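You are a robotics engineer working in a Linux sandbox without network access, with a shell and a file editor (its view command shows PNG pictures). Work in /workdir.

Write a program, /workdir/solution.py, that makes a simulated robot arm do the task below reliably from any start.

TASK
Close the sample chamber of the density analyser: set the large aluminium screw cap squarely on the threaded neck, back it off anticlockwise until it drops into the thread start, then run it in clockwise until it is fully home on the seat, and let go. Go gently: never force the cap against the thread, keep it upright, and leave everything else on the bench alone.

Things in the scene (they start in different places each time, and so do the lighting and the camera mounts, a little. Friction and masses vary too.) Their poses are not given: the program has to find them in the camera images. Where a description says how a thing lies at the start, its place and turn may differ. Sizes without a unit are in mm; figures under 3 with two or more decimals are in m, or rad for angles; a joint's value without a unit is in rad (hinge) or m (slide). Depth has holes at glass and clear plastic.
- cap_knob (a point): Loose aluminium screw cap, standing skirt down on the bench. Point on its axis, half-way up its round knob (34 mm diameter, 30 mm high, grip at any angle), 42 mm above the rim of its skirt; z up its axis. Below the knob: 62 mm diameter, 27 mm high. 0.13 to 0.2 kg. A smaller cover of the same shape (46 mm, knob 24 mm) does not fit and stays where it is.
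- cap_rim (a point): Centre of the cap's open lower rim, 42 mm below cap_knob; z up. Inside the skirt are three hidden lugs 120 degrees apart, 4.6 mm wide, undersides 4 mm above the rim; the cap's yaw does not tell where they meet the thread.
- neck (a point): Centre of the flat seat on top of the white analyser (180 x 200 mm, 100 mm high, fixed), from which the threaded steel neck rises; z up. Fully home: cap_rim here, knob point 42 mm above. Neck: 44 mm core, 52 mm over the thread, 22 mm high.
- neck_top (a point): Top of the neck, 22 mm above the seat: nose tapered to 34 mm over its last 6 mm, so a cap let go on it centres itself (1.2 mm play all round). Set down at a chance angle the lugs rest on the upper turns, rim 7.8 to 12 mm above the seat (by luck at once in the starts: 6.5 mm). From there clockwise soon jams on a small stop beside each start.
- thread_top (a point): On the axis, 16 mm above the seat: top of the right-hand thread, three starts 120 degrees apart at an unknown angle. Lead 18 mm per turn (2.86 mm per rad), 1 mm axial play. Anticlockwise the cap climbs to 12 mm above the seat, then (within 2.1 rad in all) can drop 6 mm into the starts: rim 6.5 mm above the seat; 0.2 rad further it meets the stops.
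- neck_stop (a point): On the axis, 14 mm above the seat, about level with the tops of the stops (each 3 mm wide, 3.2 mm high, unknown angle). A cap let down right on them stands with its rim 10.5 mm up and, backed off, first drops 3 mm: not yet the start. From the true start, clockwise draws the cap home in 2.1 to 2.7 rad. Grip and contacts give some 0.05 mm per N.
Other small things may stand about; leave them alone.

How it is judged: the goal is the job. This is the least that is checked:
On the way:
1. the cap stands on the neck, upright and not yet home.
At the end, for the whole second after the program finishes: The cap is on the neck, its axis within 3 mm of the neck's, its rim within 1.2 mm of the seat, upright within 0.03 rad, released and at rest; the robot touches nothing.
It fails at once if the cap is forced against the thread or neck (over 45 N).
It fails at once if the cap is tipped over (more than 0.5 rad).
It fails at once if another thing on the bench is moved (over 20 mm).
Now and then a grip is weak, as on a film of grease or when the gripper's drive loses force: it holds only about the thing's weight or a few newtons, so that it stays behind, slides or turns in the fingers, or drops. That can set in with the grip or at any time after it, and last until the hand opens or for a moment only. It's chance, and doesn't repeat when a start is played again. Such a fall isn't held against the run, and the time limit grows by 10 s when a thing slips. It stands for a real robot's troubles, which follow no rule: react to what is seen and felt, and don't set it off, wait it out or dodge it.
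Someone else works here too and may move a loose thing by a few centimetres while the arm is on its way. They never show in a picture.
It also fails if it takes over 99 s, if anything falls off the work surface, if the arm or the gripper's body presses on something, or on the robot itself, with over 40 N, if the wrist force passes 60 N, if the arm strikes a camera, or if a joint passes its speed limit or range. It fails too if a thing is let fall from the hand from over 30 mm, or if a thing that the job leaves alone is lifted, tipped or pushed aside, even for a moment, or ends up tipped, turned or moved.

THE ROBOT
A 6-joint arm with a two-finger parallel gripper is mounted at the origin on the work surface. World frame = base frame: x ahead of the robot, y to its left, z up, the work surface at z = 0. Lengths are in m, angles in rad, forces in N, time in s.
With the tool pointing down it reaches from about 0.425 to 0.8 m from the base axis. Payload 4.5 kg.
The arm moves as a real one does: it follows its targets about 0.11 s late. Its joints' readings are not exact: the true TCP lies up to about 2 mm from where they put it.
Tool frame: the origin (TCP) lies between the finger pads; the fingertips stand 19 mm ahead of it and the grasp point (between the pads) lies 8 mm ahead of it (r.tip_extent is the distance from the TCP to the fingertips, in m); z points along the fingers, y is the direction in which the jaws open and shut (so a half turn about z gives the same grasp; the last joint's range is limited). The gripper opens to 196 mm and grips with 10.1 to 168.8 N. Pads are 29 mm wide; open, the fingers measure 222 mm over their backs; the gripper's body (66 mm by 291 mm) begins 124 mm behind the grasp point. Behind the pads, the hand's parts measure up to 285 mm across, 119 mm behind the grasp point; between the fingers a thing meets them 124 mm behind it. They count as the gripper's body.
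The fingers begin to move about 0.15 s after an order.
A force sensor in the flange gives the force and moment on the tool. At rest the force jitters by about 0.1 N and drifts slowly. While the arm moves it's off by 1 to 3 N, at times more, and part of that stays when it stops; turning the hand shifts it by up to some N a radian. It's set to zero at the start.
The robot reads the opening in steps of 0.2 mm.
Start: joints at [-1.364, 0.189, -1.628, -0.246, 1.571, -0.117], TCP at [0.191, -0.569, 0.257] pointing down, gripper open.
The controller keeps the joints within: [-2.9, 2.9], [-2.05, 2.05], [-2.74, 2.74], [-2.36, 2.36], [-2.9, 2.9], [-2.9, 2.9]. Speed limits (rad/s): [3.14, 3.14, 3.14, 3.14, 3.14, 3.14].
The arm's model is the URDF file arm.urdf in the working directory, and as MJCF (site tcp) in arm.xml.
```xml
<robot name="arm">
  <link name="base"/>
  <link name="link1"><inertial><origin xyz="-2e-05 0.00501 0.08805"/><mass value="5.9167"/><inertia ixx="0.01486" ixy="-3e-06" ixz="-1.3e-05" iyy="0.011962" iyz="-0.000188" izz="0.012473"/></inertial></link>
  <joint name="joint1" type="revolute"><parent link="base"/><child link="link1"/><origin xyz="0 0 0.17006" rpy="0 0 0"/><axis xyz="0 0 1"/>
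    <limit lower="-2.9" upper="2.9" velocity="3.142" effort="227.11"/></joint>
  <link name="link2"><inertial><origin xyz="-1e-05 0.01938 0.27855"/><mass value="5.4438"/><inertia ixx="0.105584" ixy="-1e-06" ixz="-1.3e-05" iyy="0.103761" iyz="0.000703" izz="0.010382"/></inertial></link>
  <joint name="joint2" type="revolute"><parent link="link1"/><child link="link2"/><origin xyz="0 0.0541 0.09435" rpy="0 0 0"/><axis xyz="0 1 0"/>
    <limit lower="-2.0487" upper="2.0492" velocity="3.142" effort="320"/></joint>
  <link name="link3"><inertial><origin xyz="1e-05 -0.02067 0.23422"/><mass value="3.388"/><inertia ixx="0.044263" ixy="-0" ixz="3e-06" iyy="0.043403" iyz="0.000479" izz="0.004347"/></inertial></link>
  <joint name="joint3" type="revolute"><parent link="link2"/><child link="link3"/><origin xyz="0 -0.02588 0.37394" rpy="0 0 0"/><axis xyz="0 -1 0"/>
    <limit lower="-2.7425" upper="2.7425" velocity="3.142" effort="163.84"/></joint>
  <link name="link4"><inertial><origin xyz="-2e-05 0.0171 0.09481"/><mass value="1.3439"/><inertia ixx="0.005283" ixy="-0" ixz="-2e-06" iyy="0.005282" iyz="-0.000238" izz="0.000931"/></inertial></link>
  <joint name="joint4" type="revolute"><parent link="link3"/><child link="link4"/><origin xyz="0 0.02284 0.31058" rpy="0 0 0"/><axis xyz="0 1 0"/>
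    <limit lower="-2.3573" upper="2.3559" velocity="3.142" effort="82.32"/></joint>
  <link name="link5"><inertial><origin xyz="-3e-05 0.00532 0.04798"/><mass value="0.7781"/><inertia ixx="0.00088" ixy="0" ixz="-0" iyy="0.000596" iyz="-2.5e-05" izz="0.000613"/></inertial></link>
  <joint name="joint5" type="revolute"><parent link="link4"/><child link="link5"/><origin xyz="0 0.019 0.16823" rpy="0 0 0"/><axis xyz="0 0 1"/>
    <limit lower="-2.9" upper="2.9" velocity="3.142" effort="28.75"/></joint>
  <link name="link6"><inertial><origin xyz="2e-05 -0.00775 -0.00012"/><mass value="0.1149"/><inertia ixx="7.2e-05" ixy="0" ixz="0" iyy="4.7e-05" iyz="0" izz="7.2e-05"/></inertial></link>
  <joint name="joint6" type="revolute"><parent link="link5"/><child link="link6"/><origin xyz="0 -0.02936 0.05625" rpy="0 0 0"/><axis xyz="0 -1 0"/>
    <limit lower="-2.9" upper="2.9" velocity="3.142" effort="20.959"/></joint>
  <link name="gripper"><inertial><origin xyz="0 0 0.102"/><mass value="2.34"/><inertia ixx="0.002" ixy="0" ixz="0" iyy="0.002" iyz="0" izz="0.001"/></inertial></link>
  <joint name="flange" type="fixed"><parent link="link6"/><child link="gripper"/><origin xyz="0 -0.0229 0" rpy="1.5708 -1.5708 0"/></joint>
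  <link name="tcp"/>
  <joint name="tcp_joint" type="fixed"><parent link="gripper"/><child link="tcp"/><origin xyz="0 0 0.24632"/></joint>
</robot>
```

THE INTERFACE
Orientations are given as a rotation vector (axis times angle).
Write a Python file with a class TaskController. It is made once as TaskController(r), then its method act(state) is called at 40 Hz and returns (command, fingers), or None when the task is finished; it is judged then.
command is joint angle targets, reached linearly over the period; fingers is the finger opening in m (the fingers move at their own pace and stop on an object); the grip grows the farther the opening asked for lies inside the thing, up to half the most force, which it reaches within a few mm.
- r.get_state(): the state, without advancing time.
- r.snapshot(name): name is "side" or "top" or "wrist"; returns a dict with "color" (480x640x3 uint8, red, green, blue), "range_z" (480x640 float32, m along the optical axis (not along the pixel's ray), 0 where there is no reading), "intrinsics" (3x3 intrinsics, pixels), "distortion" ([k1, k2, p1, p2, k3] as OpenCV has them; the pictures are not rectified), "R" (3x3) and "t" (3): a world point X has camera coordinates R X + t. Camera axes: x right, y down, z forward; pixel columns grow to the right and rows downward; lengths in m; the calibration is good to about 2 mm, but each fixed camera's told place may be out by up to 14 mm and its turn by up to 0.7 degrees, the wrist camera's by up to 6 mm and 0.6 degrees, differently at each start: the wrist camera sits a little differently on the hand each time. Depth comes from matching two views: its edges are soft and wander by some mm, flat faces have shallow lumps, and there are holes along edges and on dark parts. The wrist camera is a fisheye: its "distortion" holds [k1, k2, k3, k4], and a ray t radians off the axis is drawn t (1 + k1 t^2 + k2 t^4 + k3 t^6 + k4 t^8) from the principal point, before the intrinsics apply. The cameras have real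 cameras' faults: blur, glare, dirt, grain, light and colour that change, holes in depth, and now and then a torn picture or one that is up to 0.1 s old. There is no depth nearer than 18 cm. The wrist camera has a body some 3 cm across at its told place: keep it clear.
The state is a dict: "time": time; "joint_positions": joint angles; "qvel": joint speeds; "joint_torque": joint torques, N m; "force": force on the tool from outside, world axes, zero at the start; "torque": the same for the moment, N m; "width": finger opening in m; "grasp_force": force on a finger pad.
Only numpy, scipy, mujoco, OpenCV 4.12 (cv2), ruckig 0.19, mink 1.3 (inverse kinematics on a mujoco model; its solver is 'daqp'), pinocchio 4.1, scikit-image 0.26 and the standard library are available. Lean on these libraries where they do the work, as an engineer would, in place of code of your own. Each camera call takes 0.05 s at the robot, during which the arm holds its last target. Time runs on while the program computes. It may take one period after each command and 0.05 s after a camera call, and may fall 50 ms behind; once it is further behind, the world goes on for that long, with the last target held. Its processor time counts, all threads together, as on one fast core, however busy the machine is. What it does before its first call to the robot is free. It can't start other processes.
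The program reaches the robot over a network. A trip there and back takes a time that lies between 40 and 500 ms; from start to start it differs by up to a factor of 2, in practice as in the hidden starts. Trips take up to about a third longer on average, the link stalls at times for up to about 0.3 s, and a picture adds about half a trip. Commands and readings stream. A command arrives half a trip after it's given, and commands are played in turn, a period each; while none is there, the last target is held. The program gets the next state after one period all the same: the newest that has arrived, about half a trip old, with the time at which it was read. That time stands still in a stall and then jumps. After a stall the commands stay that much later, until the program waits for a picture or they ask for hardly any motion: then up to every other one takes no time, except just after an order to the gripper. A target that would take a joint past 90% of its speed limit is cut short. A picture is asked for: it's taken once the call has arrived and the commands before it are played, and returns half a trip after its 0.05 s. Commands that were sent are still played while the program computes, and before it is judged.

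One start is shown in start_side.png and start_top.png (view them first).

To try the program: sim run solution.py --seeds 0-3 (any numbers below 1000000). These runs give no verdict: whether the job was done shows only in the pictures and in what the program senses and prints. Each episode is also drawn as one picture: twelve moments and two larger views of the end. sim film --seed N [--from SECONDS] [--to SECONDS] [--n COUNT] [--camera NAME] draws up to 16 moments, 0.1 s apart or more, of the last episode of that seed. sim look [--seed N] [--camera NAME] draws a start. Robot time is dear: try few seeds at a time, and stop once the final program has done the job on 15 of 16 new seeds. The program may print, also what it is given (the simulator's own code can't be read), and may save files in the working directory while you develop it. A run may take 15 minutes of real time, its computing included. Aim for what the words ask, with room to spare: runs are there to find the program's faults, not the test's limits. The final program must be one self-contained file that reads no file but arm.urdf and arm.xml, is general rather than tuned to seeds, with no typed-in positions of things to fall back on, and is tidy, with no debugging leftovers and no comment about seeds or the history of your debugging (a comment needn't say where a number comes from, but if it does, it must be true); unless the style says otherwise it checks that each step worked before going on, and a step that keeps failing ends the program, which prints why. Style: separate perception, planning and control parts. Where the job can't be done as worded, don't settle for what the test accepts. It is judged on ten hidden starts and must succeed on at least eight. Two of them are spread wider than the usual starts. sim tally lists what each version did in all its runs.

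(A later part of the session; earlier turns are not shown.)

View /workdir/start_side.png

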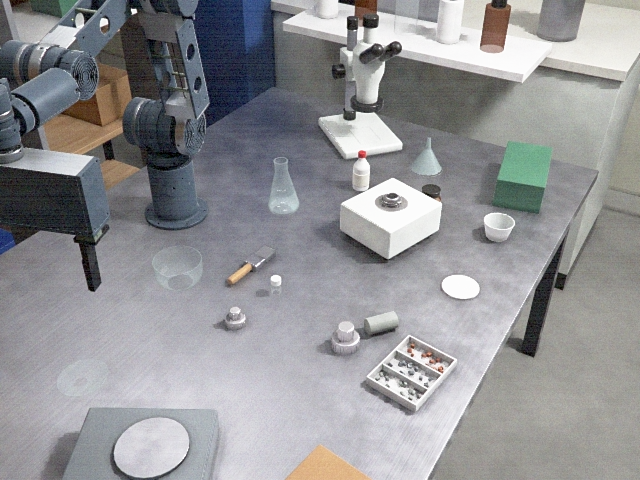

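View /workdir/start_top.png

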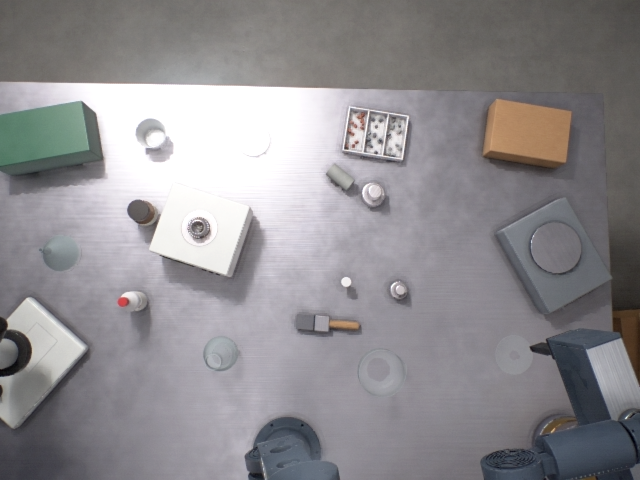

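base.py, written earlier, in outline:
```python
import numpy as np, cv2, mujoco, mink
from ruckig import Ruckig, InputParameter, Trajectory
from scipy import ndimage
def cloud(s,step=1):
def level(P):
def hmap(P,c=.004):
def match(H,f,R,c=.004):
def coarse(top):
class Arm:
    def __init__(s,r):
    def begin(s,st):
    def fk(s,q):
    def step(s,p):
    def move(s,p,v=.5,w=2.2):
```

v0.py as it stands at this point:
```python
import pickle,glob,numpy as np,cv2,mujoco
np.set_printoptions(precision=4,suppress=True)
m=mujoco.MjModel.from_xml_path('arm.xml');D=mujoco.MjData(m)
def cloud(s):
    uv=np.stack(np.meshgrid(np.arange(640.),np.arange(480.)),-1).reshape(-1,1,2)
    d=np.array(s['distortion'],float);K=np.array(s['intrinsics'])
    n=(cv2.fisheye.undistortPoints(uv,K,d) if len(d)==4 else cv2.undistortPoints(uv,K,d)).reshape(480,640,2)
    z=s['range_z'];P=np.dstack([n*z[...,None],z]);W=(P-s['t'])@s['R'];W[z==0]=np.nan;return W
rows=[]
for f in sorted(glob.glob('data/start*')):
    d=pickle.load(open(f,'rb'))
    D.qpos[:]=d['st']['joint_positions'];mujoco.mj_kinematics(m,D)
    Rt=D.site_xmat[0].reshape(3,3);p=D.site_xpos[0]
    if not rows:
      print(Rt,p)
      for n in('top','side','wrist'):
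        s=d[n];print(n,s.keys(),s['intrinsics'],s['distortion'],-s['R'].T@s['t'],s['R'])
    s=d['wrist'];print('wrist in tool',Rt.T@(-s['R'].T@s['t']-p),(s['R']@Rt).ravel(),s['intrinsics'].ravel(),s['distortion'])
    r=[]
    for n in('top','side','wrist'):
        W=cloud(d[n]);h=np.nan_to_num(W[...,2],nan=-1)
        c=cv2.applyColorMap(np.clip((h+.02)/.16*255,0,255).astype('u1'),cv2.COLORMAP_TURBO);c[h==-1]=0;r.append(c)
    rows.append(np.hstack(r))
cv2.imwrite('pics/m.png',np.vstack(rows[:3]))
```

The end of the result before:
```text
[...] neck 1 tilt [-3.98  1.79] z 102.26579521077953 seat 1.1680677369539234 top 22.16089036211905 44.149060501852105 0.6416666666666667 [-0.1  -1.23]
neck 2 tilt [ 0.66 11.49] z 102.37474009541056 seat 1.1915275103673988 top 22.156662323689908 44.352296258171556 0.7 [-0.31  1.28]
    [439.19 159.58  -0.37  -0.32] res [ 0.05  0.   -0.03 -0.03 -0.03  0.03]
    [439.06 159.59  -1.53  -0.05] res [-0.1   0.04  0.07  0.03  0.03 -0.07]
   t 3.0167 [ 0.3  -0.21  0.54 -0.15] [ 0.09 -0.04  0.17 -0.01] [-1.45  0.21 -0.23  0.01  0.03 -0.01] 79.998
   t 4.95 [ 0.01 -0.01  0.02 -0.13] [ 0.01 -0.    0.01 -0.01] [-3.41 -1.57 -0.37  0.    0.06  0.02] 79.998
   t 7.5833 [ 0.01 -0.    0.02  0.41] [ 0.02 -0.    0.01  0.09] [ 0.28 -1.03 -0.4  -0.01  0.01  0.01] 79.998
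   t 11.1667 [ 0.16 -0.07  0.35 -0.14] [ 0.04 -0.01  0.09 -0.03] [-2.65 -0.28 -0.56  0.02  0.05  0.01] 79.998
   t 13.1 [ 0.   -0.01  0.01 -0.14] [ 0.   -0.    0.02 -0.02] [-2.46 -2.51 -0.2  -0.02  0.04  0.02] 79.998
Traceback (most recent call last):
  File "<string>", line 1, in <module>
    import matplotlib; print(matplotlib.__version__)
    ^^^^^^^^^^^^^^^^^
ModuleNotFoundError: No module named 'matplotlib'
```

```bash
cd /workdir; cat > part_a.py <<'E'
"""Screws the aluminium cap onto the neck of the density analyser.

Perception turns depth pictures into poses, planning picks hand poses, control
moves the arm and feels its way along the thread, and Job strings them together.
A hand pose is (x, y, z, yaw) of the TCP with the tool pointing down; a growing
yaw is anticlockwise seen from above. Units are m, rad, N and s.
"""
from collections import namedtuple

import cv2
import mink
import mujoco
import numpy as np
from ruckig import InputParameter, Ruckig, Trajectory
from scipy.optimize import least_squares

PERIOD = 0.025

# The parts.
KNOB_RADIUS = 0.017
SKIRT_RADIUS = 0.031
SHOULDER_HEIGHT = 0.027     # above the rim
CAP_HEIGHT = 0.057
ANALYSER_HEIGHT = 0.100
SEAT_PLATE = 0.001          # the seat stands this proud of the housing in the depth pictures
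SEAT_Z = ANALYSER_HEIGHT + SEAT_PLATE
NECK_HEIGHT = 0.022
PITCH = 0.018 / (2 * np.pi)  # rise per radian
START_SPACING = 2 * np.pi / 3

# Heights of the rim above the seat.
RIM_CREST = 0.012           # just before the drop
RIM_START = 0.0065          # just after it
RIM_ENGAGED = 0.0073        # lower than this, the lugs are in the starts


class Failure(Exception):
    """A step failed for good; the text says why."""


def turn(angle):
    """Rotation matrix about the vertical."""
    c, s = np.cos(angle), np.sin(angle)
    return np.array([[c, -s, 0.0], [s, c, 0.0], [0.0, 0.0, 1.0]])


# ---------------------------------------------------------------- perception

Cap = namedtuple("Cap", "xy rim tilt")   # rim: height above the bench
Ring = namedtuple("Ring", "xy slope")    # slope: of the analyser's top, as seen


def within(points, xy, outer, inner=0.0):
    """The points between two distances from a vertical axis."""
    distance = np.hypot(*(points[:, :2] - xy).T)
    return points[(distance >= inner) & (distance < outer)]


def above(points, plane):
    """Heights over a plane z = a x + b y + c."""
    return points[:, 2] - points[:, :2] @ plane[:2] - plane[2]


def fit_plane(points, level, bands):
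    """The near-level plane around z = level, fitted in ever narrower bands; or None."""
    plane = np.array([0.0, 0.0, level])
    for band in bands:
        near = points[np.abs(above(points, plane)) < band]
        if len(near) < 100:
            return None
        plane = np.linalg.lstsq(np.c_[near[:, :2], np.ones(len(near))], near[:, 2], rcond=None)[0]
    return plane


def fit_circle(xy, centre, radius):
    """Robust circle fit: centre, radius and the points' median distance from it."""
    fit = least_squares(lambda c: np.hypot(*(xy - c[:2]).T) - c[2], [*centre, radius],
                        loss="soft_l1", f_scale=0.001, x_scale=0.001)
    return fit.x[:2], fit.x[2], np.median(np.abs(fit.fun))


class HeightMap:
    """Mean height of the points in each cell of a square grid; NaN where there are none."""

    def __init__(self, points, centre, half_size, cell):
        self.corner, self.cell = np.asarray(centre) - half_size, cell
        n = int(2 * half_size / cell)
        ij = np.floor((points[:, :2] - self.corner) / cell).astype(int)
        inside = np.all((ij >= 0) & (ij < n), axis=1)
        index = ij[inside] @ [n, 1]
        count = np.bincount(index, minlength=n * n)
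        total = np.bincount(index, points[inside, 2], n * n)
        self.height = np.where(count > 0, total / np.maximum(count, 1), np.nan).reshape(n, n)

    def match(self, profile, count):
        """Best places for a round shape, as (misfit, xy, height offset).

        The profile lists rings (inner radius, outer radius, height). The misfit is the
        RMS error at the best offset; a quarter of each ring must have been seen.
        """
        reach = int(profile[-1][1] / self.cell)
        axis = np.arange(-reach, reach + 1) * self.cell
        radius = np.hypot(axis[:, None], axis)
        seen = np.isfinite(self.height).astype(np.float32)
        height = np.nan_to_num(self.height).astype(np.float32)
        mean, square, valid = 0.0, 0.0, True
        for inner, outer, level in profile:
            ring = ((radius >= inner) & (radius <= outer)).astype(np.float32)
            error = (height - level) * seen
            n, first, second = (cv2.filter2D(a, -1, ring, borderType=cv2.BORDER_CONSTANT)
                                for a in (seen, error, error ** 2))
            valid = valid & (n > 0.25 * ring.sum())
            mean = mean + first / np.maximum(n, 1) / len(profile)
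            square = square + second / np.maximum(n, 1) / len(profile)
        misfit = np.where(valid, np.sqrt(np.maximum(square - mean ** 2, 0)), np.inf)
        found = []
        for _ in range(count):
            i, j = np.unravel_index(misfit.argmin(), misfit.shape)
            if np.isfinite(misfit[i, j]):
                xy = self.corner + (np.array([i, j]) + 0.5) * self.cell
                found.append((float(misfit[i, j]), xy, float(mean[i, j])))
            misfit[max(i - reach, 0):i + reach, max(j - reach, 0):j + reach] = np.inf
        return found
E
cat > v3.py <<'E'
exec(open('part_a.py').read())
from base import cloud,level
import pickle,glob,time
for f in sorted(glob.glob('data/start*')+glob.glob('data/p1*')):
    d=pickle.load(open(f,'rb'));print(f)
    for n in('top','side'):
        P=level(cloud(d[n]));r=np.hypot(*P[:,:2].T);P=P[(r>.3)&(r<.95)]
        H=HeightMap(P,(.5,0),.7,.004);t=time.time()
        c=H.match([(0,.013,.057),(.02,.028,.027),(.038,.05,0)],6)
        a=H.match([(0,.024,.113),(.032,.08,.1),(.14,.16,0)],4)
        print(n,'cap',[(round(np.hypot(m,o)*1e3,1),*np.round(xy,2).tolist()) for m,xy,o in sorted(c,key=lambda c:np.hypot(c[0],c[2]))[:4]],'\n      an',[(round(m*1e3,1),*np.round(xy,3).tolist(),round(o*1e3)) for m,xy,o in a],round(time.time()-t,3))
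E
python3 v3.py
```

```text
data/p1_2570.pkl
top cap [(np.float64(4.2), 0.35, -0.27), (np.float64(14.3), 0.69, -0.11), (np.float64(16.2), 0.55, -0.17), (np.float64(19.9), 0.43, -0.12)] 
      an [(3.5, 0.562, 0.286, 0), (21.6, 0.49, -0.65, -26), (37.2, 0.786, -0.55, -46), (37.4, 0.766, 0.578, -23)] 0.082
side cap [(np.float64(6.1), 0.36, -0.29), (np.float64(14.5), 0.69, -0.14), (np.float64(14.8), 0.78, -0.53), (np.float64(17.8), 0.56, -0.18)] 
      an [(5.6, 0.566, 0.262, 1), (22.2, 0.494, -0.654, -26), (37.2, 0.786, -0.55, -48), (42.1, 0.362, -0.29, -56)] 0.079
data/p1_2573.pkl
top cap [(np.float64(5.0), 0.58, -0.21), (np.float64(11.9), 0.79, -0.53), (np.float64(15.2), 0.71, -0.13), (np.float64(16.4), 0.46, -0.25)] 
      an [(3.9, 0.622, 0.074, 0), (21.1, 0.51, -0.666, -26), (36.7, 0.774, 0.566, -32), (42.0, 0.65, 0.386, -46)] 0.081
side cap [(np.float64(6.7), 0.58, -0.2), (np.float64(15.9), 0.79, -0.52), (np.float64(16.2), 0.71, -0.11), (np.float64(16.7), 0.45, -0.24)] 
      an [(4.3, 0.622, 0.09, -1), (23.5, 0.51, -0.642, -25), (37.9, 0.802, -0.526, -48), (43.1, 0.642, 0.41, -46)] 0.08
data/p1_2574.pkl
top cap [(np.float64(4.5), 0.55, -0.17), (np.float64(11.9), 0.79, -0.54), (np.float64(15.2), 0.7, -0.14), (np.float64(16.0), 0.49, -0.33)] 
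      an [(3.7, 0.442, 0.154, 0), (20.5, 0.494, -0.682, -26), (30.3, 0.782, 0.554, -23), (42.0, 0.79, -0.546, -52)] 0.081
side cap [(np.float64(8.5), 0.55, -0.16), (np.float64(12.8), 0.78, -0.53), (np.float64(16.1), 0.71, -0.13), (np.float64(19.6), 0.5, -0.32)] 
      an [(7.3, 0.45, 0.17, 1), (22.5, 0.502, -0.65, -27), (38.5, 0.794, -0.538, -49), (42.1, 0.546, -0.146, -55)] 0.081
data/start_0_1425.pkl
top cap [(np.float64(4.5), 0.55, -0.17), (np.float64(11.9), 0.79, -0.54), (np.float64(15.2), 0.7, -0.14), (np.float64(16.0), 0.49, -0.33)] 
      an [(3.7, 0.442, 0.154, 0), (20.5, 0.494, -0.682, -26), (30.3, 0.782, 0.554, -23), (42.0, 0.79, -0.546, -52)] 0.08
side cap [(np.float64(8.5), 0.55, -0.16), (np.float64(12.8), 0.78, -0.53), (np.float64(16.1), 0.71, -0.13), (np.float64(19.6), 0.5, -0.32)] 
      an [(7.3, 0.45, 0.17, 1), (22.5, 0.502, -0.65, -27), (38.5, 0.794, -0.538, -49), (42.1, 0.546, -0.146, -55)] 0.081
data/start_1_1423.pkl
top cap [(np.float64(4.2), 0.35, -0.27), (np.float64(14.3), 0.69, -0.11), (np.float64(16.2), 0.55, -0.17), (np.float64(19.9), 0.43, -0.12)] 
      an [(3.5, 0.562, 0.286, 0), (21.6, 0.49, -0.65, -26), (37.2, 0.786, -0.55, -46), (37.4, 0.766, 0.578, -23)] 0.08
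side cap [(np.float64(6.1), 0.36, -0.29), (np.float64(14.5), 0.69, -0.14), (np.float64(14.8), 0.78, -0.53), (np.float64(17.8), 0.56, -0.18)] 
      an [(5.6, 0.566, 0.262, 1), (22.2, 0.494, -0.654, -26), (37.2, 0.786, -0.55, -48), (42.1, 0.362, -0.29, -56)] 0.082
data/start_2_1424.pkl
top cap [(np.float64(5.0), 0.58, -0.21), (np.float64(11.9), 0.79, -0.53), (np.float64(15.2), 0.71, -0.13), (np.float64(16.4), 0.46, -0.25)] 
      an [(3.9, 0.622, 0.074, 0), (21.1, 0.51, -0.666, -26), (36.7, 0.774, 0.566, -32), (42.0, 0.65, 0.386, -46)] 0.08
side cap [(np.float64(6.7), 0.58, -0.2), (np.float64(15.9), 0.79, -0.52), (np.float64(16.2), 0.71, -0.11), (np.float64(16.7), 0.45, -0.24)] 
      an [(4.3, 0.622, 0.09, -1), (23.5, 0.51, -0.642, -25), (37.9, 0.802, -0.526, -48), (43.1, 0.642, 0.41, -46)] 0.081
data/start_3_1422.pkl
top cap [(np.float64(4.7), 0.59, -0.34), (np.float64(11.8), 0.79, -0.54), (np.float64(16.7), 0.71, -0.13), (np.float64(18.4), 0.49, -0.3)] 
      an [(4.2, 0.57, 0.042, 0), (21.2, 0.502, -0.67, -26), (34.9, 0.778, 0.562, -30), (40.8, 0.79, -0.546, -52)] 0.079
side cap [(np.float64(7.0), 0.57, -0.33), (np.float64(15.6), 0.69, -0.12), (np.float64(15.9), 0.47, -0.29), (np.float64(20.1), 0.45, -0.09)] 
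      an [(8.4, 0.55, 0.05, 1), (23.2, 0.49, -0.654, -25), (32.3, 0.786, -0.55, -42), (40.7, 0.602, 0.426, -45)] 0.081
data/start_4_2123.pkl
top cap [(np.float64(4.6), 0.48, -0.34), (np.float64(14.4), 0.69, -0.13), (np.float64(16.3), 0.77, -0.54), (np.float64(17.8), 0.56, -0.19)] 
      an [(3.9, 0.57, 0.162, 0), (21.5, 0.482, -0.67, -26), (30.7, 0.778, 0.562, -24), (38.5, 0.786, -0.55, -49)] 0.079
side cap [(np.float64(7.7), 0.48, -0.35), (np.float64(15.8), 0.55, -0.2), (np.float64(16.2), 0.67, -0.15), (np.float64(19.5), 0.61, 0.39)] 
      an [(7.5, 0.558, 0.154, 0), (22.7, 0.49, -0.662, -26), (34.2, 0.79, -0.546, -43), (42.1, 0.478, -0.342, -55)] 0.079
data/start_5_2126.pkl
top cap [(np.float64(4.9), 0.47, -0.2), (np.float64(14.5), 0.78, -0.53), (np.float64(15.4), 0.7, -0.13), (np.float64(18.0), 0.45, -0.29)] 
      an [(3.5, 0.494, 0.106, 0), (21.1, 0.49, -0.666, -27), (30.5, 0.778, 0.562, -24), (39.7, 0.778, -0.558, -50)] 0.082
side cap [(np.float64(7.7), 0.46, -0.19), (np.float64(17.1), 0.45, -0.29), (np.float64(17.3), 0.69, -0.12), (np.float64(21.9), 0.41, -0.09)] 
      an [(6.6, 0.482, 0.114, 1), (20.8, 0.482, -0.646, -27), (36.0, 0.762, -0.562, -46), (39.4, 0.558, 0.47, -44)] 0.081
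```

```bash
cd /workdir; cat > part_b.py <<'E'


def level_with_bench(points):
    """A fixed camera's points within the arm's reach, with the bench put at z = 0."""
    points = within(points, (0.0, 0.0), 0.95, 0.3)
    points = points[points[:, 0] > 0]
    bench = fit_plane(points[::5], 0.0, (0.035, 0.015, 0.008, 0.005))
    return points[:0] if bench is None else np.c_[points[:, :2], above(points, bench)]


def survey(points):
    """Candidates for the cap and for the neck in a fixed camera's view, as (misfit, xy)."""
    heights = HeightMap(level_with_bench(points), (0.4, 0.0), 0.7, 0.004)
    cap = [(0, 0.013, CAP_HEIGHT), (0.020, 0.028, SHOULDER_HEIGHT), (0.038, 0.050, 0)]
    analyser = [(0, 0.024, SEAT_Z + NECK_HEIGHT / 2), (0.032, 0.08, ANALYSER_HEIGHT), (0.14, 0.16, 0)]
    return [[(np.hypot(misfit, offset), xy) for misfit, xy, offset in heights.match(profile, 5)]
            for profile in (cap, analyser)]


def analyser_top(points, neck_xy):
    """The plane of the housing around the neck, or None."""
    return fit_plane(within(points, neck_xy, 0.085, 0.05), ANALYSER_HEIGHT, (0.012, 0.004, 0.0015))


def find_neck(points, guess):
    """The bare neck in a wrist view, by the ring of its nose, and the housing's plane; or None."""
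    top = analyser_top(points, guess)
    if top is None:
        return None
    points = within(points, guess, 0.07)
    nose = points[np.abs(above(points, top) - NECK_HEIGHT) < 0.004]
    if len(nose) < 150:
        return None
    xy = np.median(nose[:, :2], axis=0)
    for reach in (0.04, 0.026, 0.026):
        ring = within(nose, xy, reach)
        if len(ring) < 150:
            return None
        xy, radius, scatter = fit_circle(ring[:, :2], xy, KNOB_RADIUS)
    if not 0.015 < radius < 0.021 or scatter > 0.003:
        return None
    top = analyser_top(points if top is None else points, xy) if False else top
    return xy, top


def find_cap(points, guess, reach):
    """The large cap within reach of a guess in a wrist view, whatever it stands on; or None."""
    heights = HeightMap(points, guess, reach + SKIRT_RADIUS, 0.002)
    profile = [(0, 0.013, CAP_HEIGHT), (0.021, 0.027, SHOULDER_HEIGHT)]
    for misfit, xy, rim in heights.match(profile, 3):
        top = fit_plane(within(points, xy, 0.013), rim + CAP_HEIGHT, (0.008, 0.002, 0.001))
        if misfit > 0.006 or top is None:
            continue
        knob = within(points, xy, 0.023)
        knob = knob[np.abs(above(knob, top)) < 0.0015]
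        outline = cv2.moments(cv2.convexHull((1000 * (knob[:, :2] - xy)).astype(np.float32)))
        if abs(np.sqrt(outline["m00"] / np.pi) / 1000 - KNOB_RADIUS) < 0.0025:
            xy = xy + np.array([outline["m10"], outline["m01"]]) / outline["m00"] / 1000
            return Cap(xy, top[:2] @ xy + top[2] - CAP_HEIGHT, np.hypot(*top[:2]))
    return None
E
sed -i '/if False else top/d' part_b.py
cat > v4.py <<'E'
exec(open('part_a.py').read()+open('part_b.py').read())
from base import cloud,Arm
import pickle,glob,time
np.set_printoptions(precision=2,suppress=True,linewidth=200)
for f in sorted(glob.glob('data/p1*')):
    d=pickle.load(open(f,'rb'));a=Arm(None);print(f)
    for nm in('cap','neck'):
        O=[];Y=[]
        for k in range(3):
            s=d[nm+str(k)];p=a.fk(s['st']['joint_positions']);W=cloud(s);P=W[np.isfinite(W[...,2])];Y.append(p[3]);P=P[P[:,2]<p[2]-.03];t=time.time()
            o=find_cap(P,p[:2],.3) if nm=='cap' else find_neck(P,p[:2]);O.append(o[0]);print(o[1:],time.time()-t)
        O=np.array(O)
        A=np.vstack([np.c_[np.eye(2),turn(y)[:2,:2]] for y in Y])
        x=np.linalg.lstsq(A,O.ravel(),rcond=None)[0];print('   ',x*1e3,'res',(A@x-O.ravel())*1e3)
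E
python3 v4.py
```

```text
data/p1_2570.pkl
(np.float64(0.00037239391263715893), np.float64(0.00851217576454346)) 0.04698300361633301
(np.float64(0.0003117270844040926), np.float64(0.0005215189922179457)) 0.04388761520385742
(np.float64(0.00033851548469548964), np.float64(0.012330475736842273)) 0.043810129165649414
    [ 362.25 -287.3    -3.13    3.55] res [ 0.06  0.26  0.1  -0.16 -0.16 -0.1 ]
(array([-0.01,  0.  ,  0.1 ]),) 0.01319742202758789
(array([-0. , -0. ,  0.1]),) 0.011630058288574219
(array([-0.  ,  0.01,  0.1 ]),) 0.011415719985961914
    [567.28 265.99  -2.9    3.44] res [ 0.04 -0.17 -0.11  0.06  0.06  0.11]
data/p1_2573.pkl
(np.float64(-0.0014425537461139198), np.float64(0.004920414723556289)) 0.04603004455566406
(np.float64(-0.0013345192747283643), np.float64(0.007477055381660411)) 0.044469356536865234
(np.float64(-0.001581769901567949), np.float64(0.007520526246398298)) 0.04623126983642578
    [ 586.94 -220.07   -4.53   -1.97] res [ 0.04  0.03 -0.   -0.03 -0.03  0.  ]
(array([-0. ,  0. ,  0.1]),) 0.01178431510925293
(array([0.  , 0.01, 0.1 ]),) 0.011848688125610352
(array([-0.01,  0.01,  0.1 ]),) 0.012433767318725586
    [607.96  73.13  -4.52  -2.11] res [ 0.01 -0.01 -0.01 -0.   -0.    0.01]
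data/p1_2574.pkl
(np.float64(0.00268718215754072), np.float64(0.012617168026977509)) 0.04959821701049805
(np.float64(0.002578059381250511), np.float64(0.0125422032390139)) 0.05142545700073242
(np.float64(0.002491547232708599), np.float64(0.012045710859172904)) 0.04718184471130371
    [ 531.77 -139.49   -0.53   -0.2 ] res [-0.07 -0.17 -0.05  0.12  0.12  0.05]
(array([-0.01,  0.01,  0.1 ]),) 0.01248025894165039
(array([-0. ,  0. ,  0.1]),) 0.011769294738769531
(array([0.  , 0.01, 0.1 ]),) 0.012503862380981445
    [439.2  159.57  -0.22  -0.35] res [ 0.05  0.02 -0.02 -0.03 -0.03  0.02]
```

```bash
cd /workdir; cat > part_c.py <<'E'


class Cameras:
    """Takes pictures as point clouds and corrects the wrist camera's mount."""

    def __init__(self, robot):
        self.robot = robot
        self.rays = {}
        self.mount_turn = np.eye(3)      # both in the hand's upright frame
        self.mount_shift = np.zeros(3)

    def points(self, name):
        shot = self.robot.snapshot(name)
        depth = shot["range_z"]
        if name not in self.rays:
            pixels = np.indices(depth.shape, dtype=np.float32)[::-1].reshape(2, -1).T
            undistort = cv2.fisheye.undistortPoints if name == "wrist" else cv2.undistortPoints
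            flat = undistort(np.ascontiguousarray(pixels[:, None]), np.array(shot["intrinsics"], float),
                             np.array(shot["distortion"], float))[:, 0]
            self.rays[name] = np.c_[flat, np.ones(len(flat))]
        depth = depth.ravel()
        seen = depth > 0
        return (self.rays[name][seen] * depth[seen, None] - shot["t"]) @ shot["R"]

    def wrist_points(self, pose, opening):
        """The scene below a hand that rests at the pose, without the fingers."""
        hand = turn(pose[3])
        local = (self.points("wrist") - pose[:3]) @ hand
        local = local[np.all(np.abs(local) < 0.5, axis=1)] @ self.mount_turn.T + self.mount_shift
        side = np.abs(local[:, 1]) - opening / 2
        fingers = ((local[:, 2] > -self.robot.tip_extent - 0.007) & (np.abs(local[:, 0]) < 0.03)
                   & (side > -0.007) & (side < 0.035))
        return local[~fingers] @ hand.T + pose[:3]

    def calibrate(self, views):
        """Finds the mount's error, and so the neck's true place, from views at different yaws.

        A view is (hand pose, neck xy, housing plane). What turns with the hand is
        the mount's error; what stays put belongs to the world.
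        """
        design = np.vstack([np.c_[np.eye(2), turn(pose[3])[:2, :2]] for pose, _, _ in views])
        place = np.linalg.lstsq(design, np.ravel([xy for _, xy, _ in views]), rcond=None)[0]
        slope = np.linalg.lstsq(design, np.ravel([top[:2] for _, _, top in views]), rcond=None)[0]
        housing = np.mean([top[:2] @ xy + top[2] for _, xy, top in views])
        hand_z = views[0][0][2]
        self.mount_turn = cv2.Rodrigues(np.array([-slope[3], slope[2], 0.0]))[0]
        seen = np.r_[place[2:], housing + NECK_HEIGHT - hand_z]
        true = np.r_[0.0, 0.0, ANALYSER_HEIGHT + NECK_HEIGHT - hand_z]
        self.mount_shift = true - self.mount_turn @ seen
        return place[:2]
E
cat > exp_arm.py <<'E'


class Arm:
    def __init__(self):
        model = mujoco.MjModel.from_xml_path("arm.xml")
        self.commanded = mink.Configuration(model)
        self.measured = mink.Configuration(model)
        self.task = mink.FrameTask("tcp", "site", position_cost=1.0, orientation_cost=1.0)
        self.state = self.pose = self.actual = self.opening = None

    def update(self, state):
        self.state = state
        q = np.array(state["joint_positions"])
        self.measured.update(q)
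        self.actual = np.r_[self.measured.data.site("tcp").xpos, q[0] - q[5]]
        if self.pose is None:
            self.commanded.update(q)
            self.pose, self.opening = self.actual.copy(), state["width"]

    def step(self, pose):
        self.pose = np.array(pose, float)
        rotation = mink.SO3.from_matrix(turn(pose[3]) @ np.diag([1.0, -1.0, -1.0]))
        self.task.set_target(mink.SE3.from_rotation_and_translation(rotation, self.pose[:3]))
        for _ in range(2):
            velocity = mink.solve_ik(self.commanded, [self.task], 1.0, "daqp", damping=1e-9, limits=[])
            self.commanded.integrate_inplace(velocity, 1.0)
        yield self.commanded.q, self.opening

    def hold(self,T):
        for _ in range(round(T/PERIOD)): yield from self.step(self.pose)
    def move(s,p,v=.45,w=2.2):
        i=InputParameter(4);i.current_position=s.pose;i.target_position=p;i.max_velocity=[v,v,v,w];i.max_acceleration=[1.2,1.2,1.2,6];i.max_jerk=[6,6,6,30]
        t=Trajectory(4);Ruckig(4).calculate(i,t)
        for k in np.arange(PERIOD,t.duration+PERIOD,PERIOD): yield from s.step(t.at_time(min(k,t.duration))[0])
import pickle,os
class TaskController:
    def __init__(s,r): s.r=r;s.a=Arm();s.c=Cameras(r);s.g=s.run();s.log=[];s.ph=0
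    def act(s,st):
        a=s.a;a.update(st);o=next(s.g,None)
        s.log.append(np.r_[st['time'],a.pose,a.actual,st['force'],st['torque'],st['width'],st['grasp_force'],a.opening,s.ph])
        if o is None: np.save(f'data/e_{os.getpid()}',s.log);print(os.getpid())
        return o
    def look(s):
        yield from s.a.hold(.4)
        return s.c.wrist_points(s.a.pose,s.a.state['width'])
    def rep(s,nk):
        P=yield from s.look();c=find_cap(P,nk,.03);t=analyser_top(P,nk)
        print(s.a.state['time'],'cap',c and ((c.xy-nk)*1e3,(c.rim-t[:2]@nk-t[2]-.001)*1e3,c.tilt,c.rim),'tcp',s.a.pose[2]-.151);return c
    def run(s):
        a=s.a;caps,nks=survey(s.c.points('top'));cap=min(caps,key=lambda c:c[0])[1];nk=min(nks,key=lambda c:c[0])[1]
        b=np.arctan2(nk[1],nk[0]);a.opening=.1;V=[]
        yield from a.move([*nk,.2,b-1.57])
        for y in(b-1.57,b+1.57):
            yield from a.move([*nk,.165,y]);P=yield from s.look();V.append((a.pose,*find_neck(P,nk)))
        nk=s.c.calibrate(V);print(nk,s.c.mount_shift)
        yield from a.move([*nk,.2,b+1]);bc=np.arctan2(cap[1],cap[0]);a.opening=.07
        yield from a.move([*cap,.2,bc]);yield from a.move([*cap,.1,bc]);c=find_cap((yield from s.look()),cap,.06);print(c)
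        yield from a.move([*c.xy,.1,bc]);yield from a.move([*c.xy,c.rim+.05,bc],.1);c2=find_cap((yield from s.look()),c.xy,.03);print(c2)
        s.ph=1;a.opening=.037;yield from a.hold(.8)
        for w in np.arange(.035,.0295,-.0005):
            a.opening=w;yield from a.hold(.4)
        s.ph=2
        yield from a.move([*c.xy,.2,bc]);yield from a.move([*nk,.2,b]);yield from a.move([*nk,.151+.024,b]);yield from s.rep(nk)
        s.ph=3;f0=np.array(a.state['force'])
        yield from a.move([*nk,.151+.016,b],.01)
        while a.state['force'][2]-f0[2]<8 and a.pose[2]>.151: yield from a.step(a.pose-[0,0,.002*PERIOD,0])
        yield from a.hold(.5);yield from s.rep(nk);s.ph=4
        a.opening=.06;yield from a.hold(.8);c=yield from s.rep(nk);f0=np.array(a.state['force'])
        a.opening=.032;yield from a.hold(1.2);s.ph=5;z0=a.pose[2]-(c.rim-.101)
        for k in range(int(2.2/.3/PERIOD)):
            f=a.state['force'][2]-f0[2]
            yield from a.step(a.pose+np.array([0,0,PITCH*.3+np.clip((f-8)*1e-4,-.001,.003),.3])*PERIOD)
            if abs(a.state['torque'][2])>.6 or f>30:print('abort');break
        yield from a.hold(.5);yield from s.rep(nk);s.ph=6;a.opening=.06;yield from a.hold(.8);yield from s.rep(nk)
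E
cat part_a.py part_b.py part_c.py exp_arm.py > exp1.py; sim run exp1.py --seeds 1-2
cat > plot.py <<'E'
import numpy as np,cv2,sys
def plot(L,t0,t1,out):
    L=L[(L[:,0]>=t0)&(L[:,0]<=t1)];t=L[:,0];W=1600;H=190
    P=[('z mm cmd/act',[(L[:,3]-.151)*1e3,(L[:,7]-.151)*1e3]),('yaw',[L[:,4],L[:,8]]),('Fz',[L[:,11]]),('Fxy',[L[:,9],L[:,10]]),('Mz',[L[:,14]]),('grasp',[L[:,16]]),('width',[L[:,15]*1e3,L[:,17]*1e3])]
    im=np.full((H*len(P),W,3),255,'u1');X=lambda t_:(60+(t_-t[0])/(t[-1]-t[0])*(W-70))
    for i,(n,ys) in enumerate(P):
        lo,hi=min(y.min() for y in ys),max(y.max() for y in ys)+1e-6;Y=lambda y:i*H+H-10-(y-lo)/(hi-lo)*(H-25)
        for v in np.linspace(lo,hi,5): cv2.line(im,(60,int(Y(v))),(W,int(Y(v))),(220,)*3);cv2.putText(im,f'{v:.2f}',(0,int(Y(v))),0,.4,0)
        for s in range(int(t[0])+1,int(t[-1])+1): cv2.line(im,(int(X(s)),i*H+15),(int(X(s)),i*H+H-10),(230,)*3);cv2.putText(im,str(s),(int(X(s)),i*H+H),0,.35,0)
        for y,c in zip(ys,[(200,0,0),(0,0,220)]): cv2.polylines(im,[np.c_[X(t),Y(y)].astype('i4')],False,c,1,cv2.LINE_AA)
        cv2.putText(im,n,(70,i*H+14),0,.5,(0,120,0))
    cv2.imwrite(out,im)
if __name__=='__main__': plot(np.load(sys.argv[1]),float(sys.argv[2]),float(sys.argv[3]),sys.argv[4] if len(sys.argv)>4 else 'pics/p.png')
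E
```

```text
seed 1: ran (38.89 s, 0.05 s of it while the program computed)
  peaks (forces smoothed over 0.04 s; joint_speed as a share of its limit): {'wrist_N': 9.37, 'joint_speed': 0.7}
  printed:
    [0.56733996 0.26608713] [ 0.00277046 -0.00334107 -0.00030845]
    Cap(xy=array([ 0.3620781 , -0.28733862]), rim=np.float64(6.585603064888923e-05), tilt=np.float64(0.004358424001282088))
    Cap(xy=array([ 0.36211969, -0.28752594]), rim=np.float64(-6.025110816061663e-05), tilt=np.float64(0.0064993144821559054))
    21.4917 cap None tcp 0.02400000000000002
    25.1 cap None tcp 0.012700000000000322
    26.4583 cap (array([0.07286984, 0.16107101]), np.float64(8.509084022167352), np.float64(0.005096306449454472), np.float64(0.10952100860064129)) tcp 0.012700000000000322
    36.0417 cap None tcp 0.014973875608968623
    37.4 cap (array([-0.06836672, -0.65778296]), np.float64(8.743602896757865), np.float64(0.015529061389908071), np.float64(0.10976236204448855)) tcp 0.014973875608968623
    5424
seed 2: ran (39.03 s, 0.12 s of it while the program computed)
  peaks (forces smoothed over 0.04 s; joint_speed as a share of its limit): {'wrist_N': 10.6, 'joint_speed': 0.7}; upsets: ['cap was moved 19 mm at 7.9 s']
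  printed:
    [0.60786844 0.07312669] [0.00454068 0.00187667 0.001446  ]
    Cap(xy=array([ 0.58665628, -0.21978323]), rim=np.float64(-1.5458435557447192e-06), tilt=np.float64(0.02404737713518104))
    Cap(xy=array([ 0.58666093, -0.21996566]), rim=np.float64(-5.175982482376329e-06), tilt=np.float64(0.007739932967296038))
    19.975 cap None tcp 0.023999999999999994
    25.0917 cap None tcp 0.009750000000000647
    26.4833 cap (array([0.33687996, 0.37346726]), np.float64(10.91086142451536), np.float64(0.00512697828068804), np.float64(0.11181322490095347)) tcp 0.009750000000000647
    36.1 cap None tcp 0.012079122226857003
    37.4917 cap (array([0.71114274, 0.42180439]), np.float64(11.075666222696054), np.float64(0.01129170828539166), np.float64(0.11200488710652723)) tcp 0.012079122226857003
    5425
seed 1 drawn, picture: /workdir/pics/film_11_1.png
seed 2 drawn, picture: /workdir/pics/film_11_2.png
2 run
```

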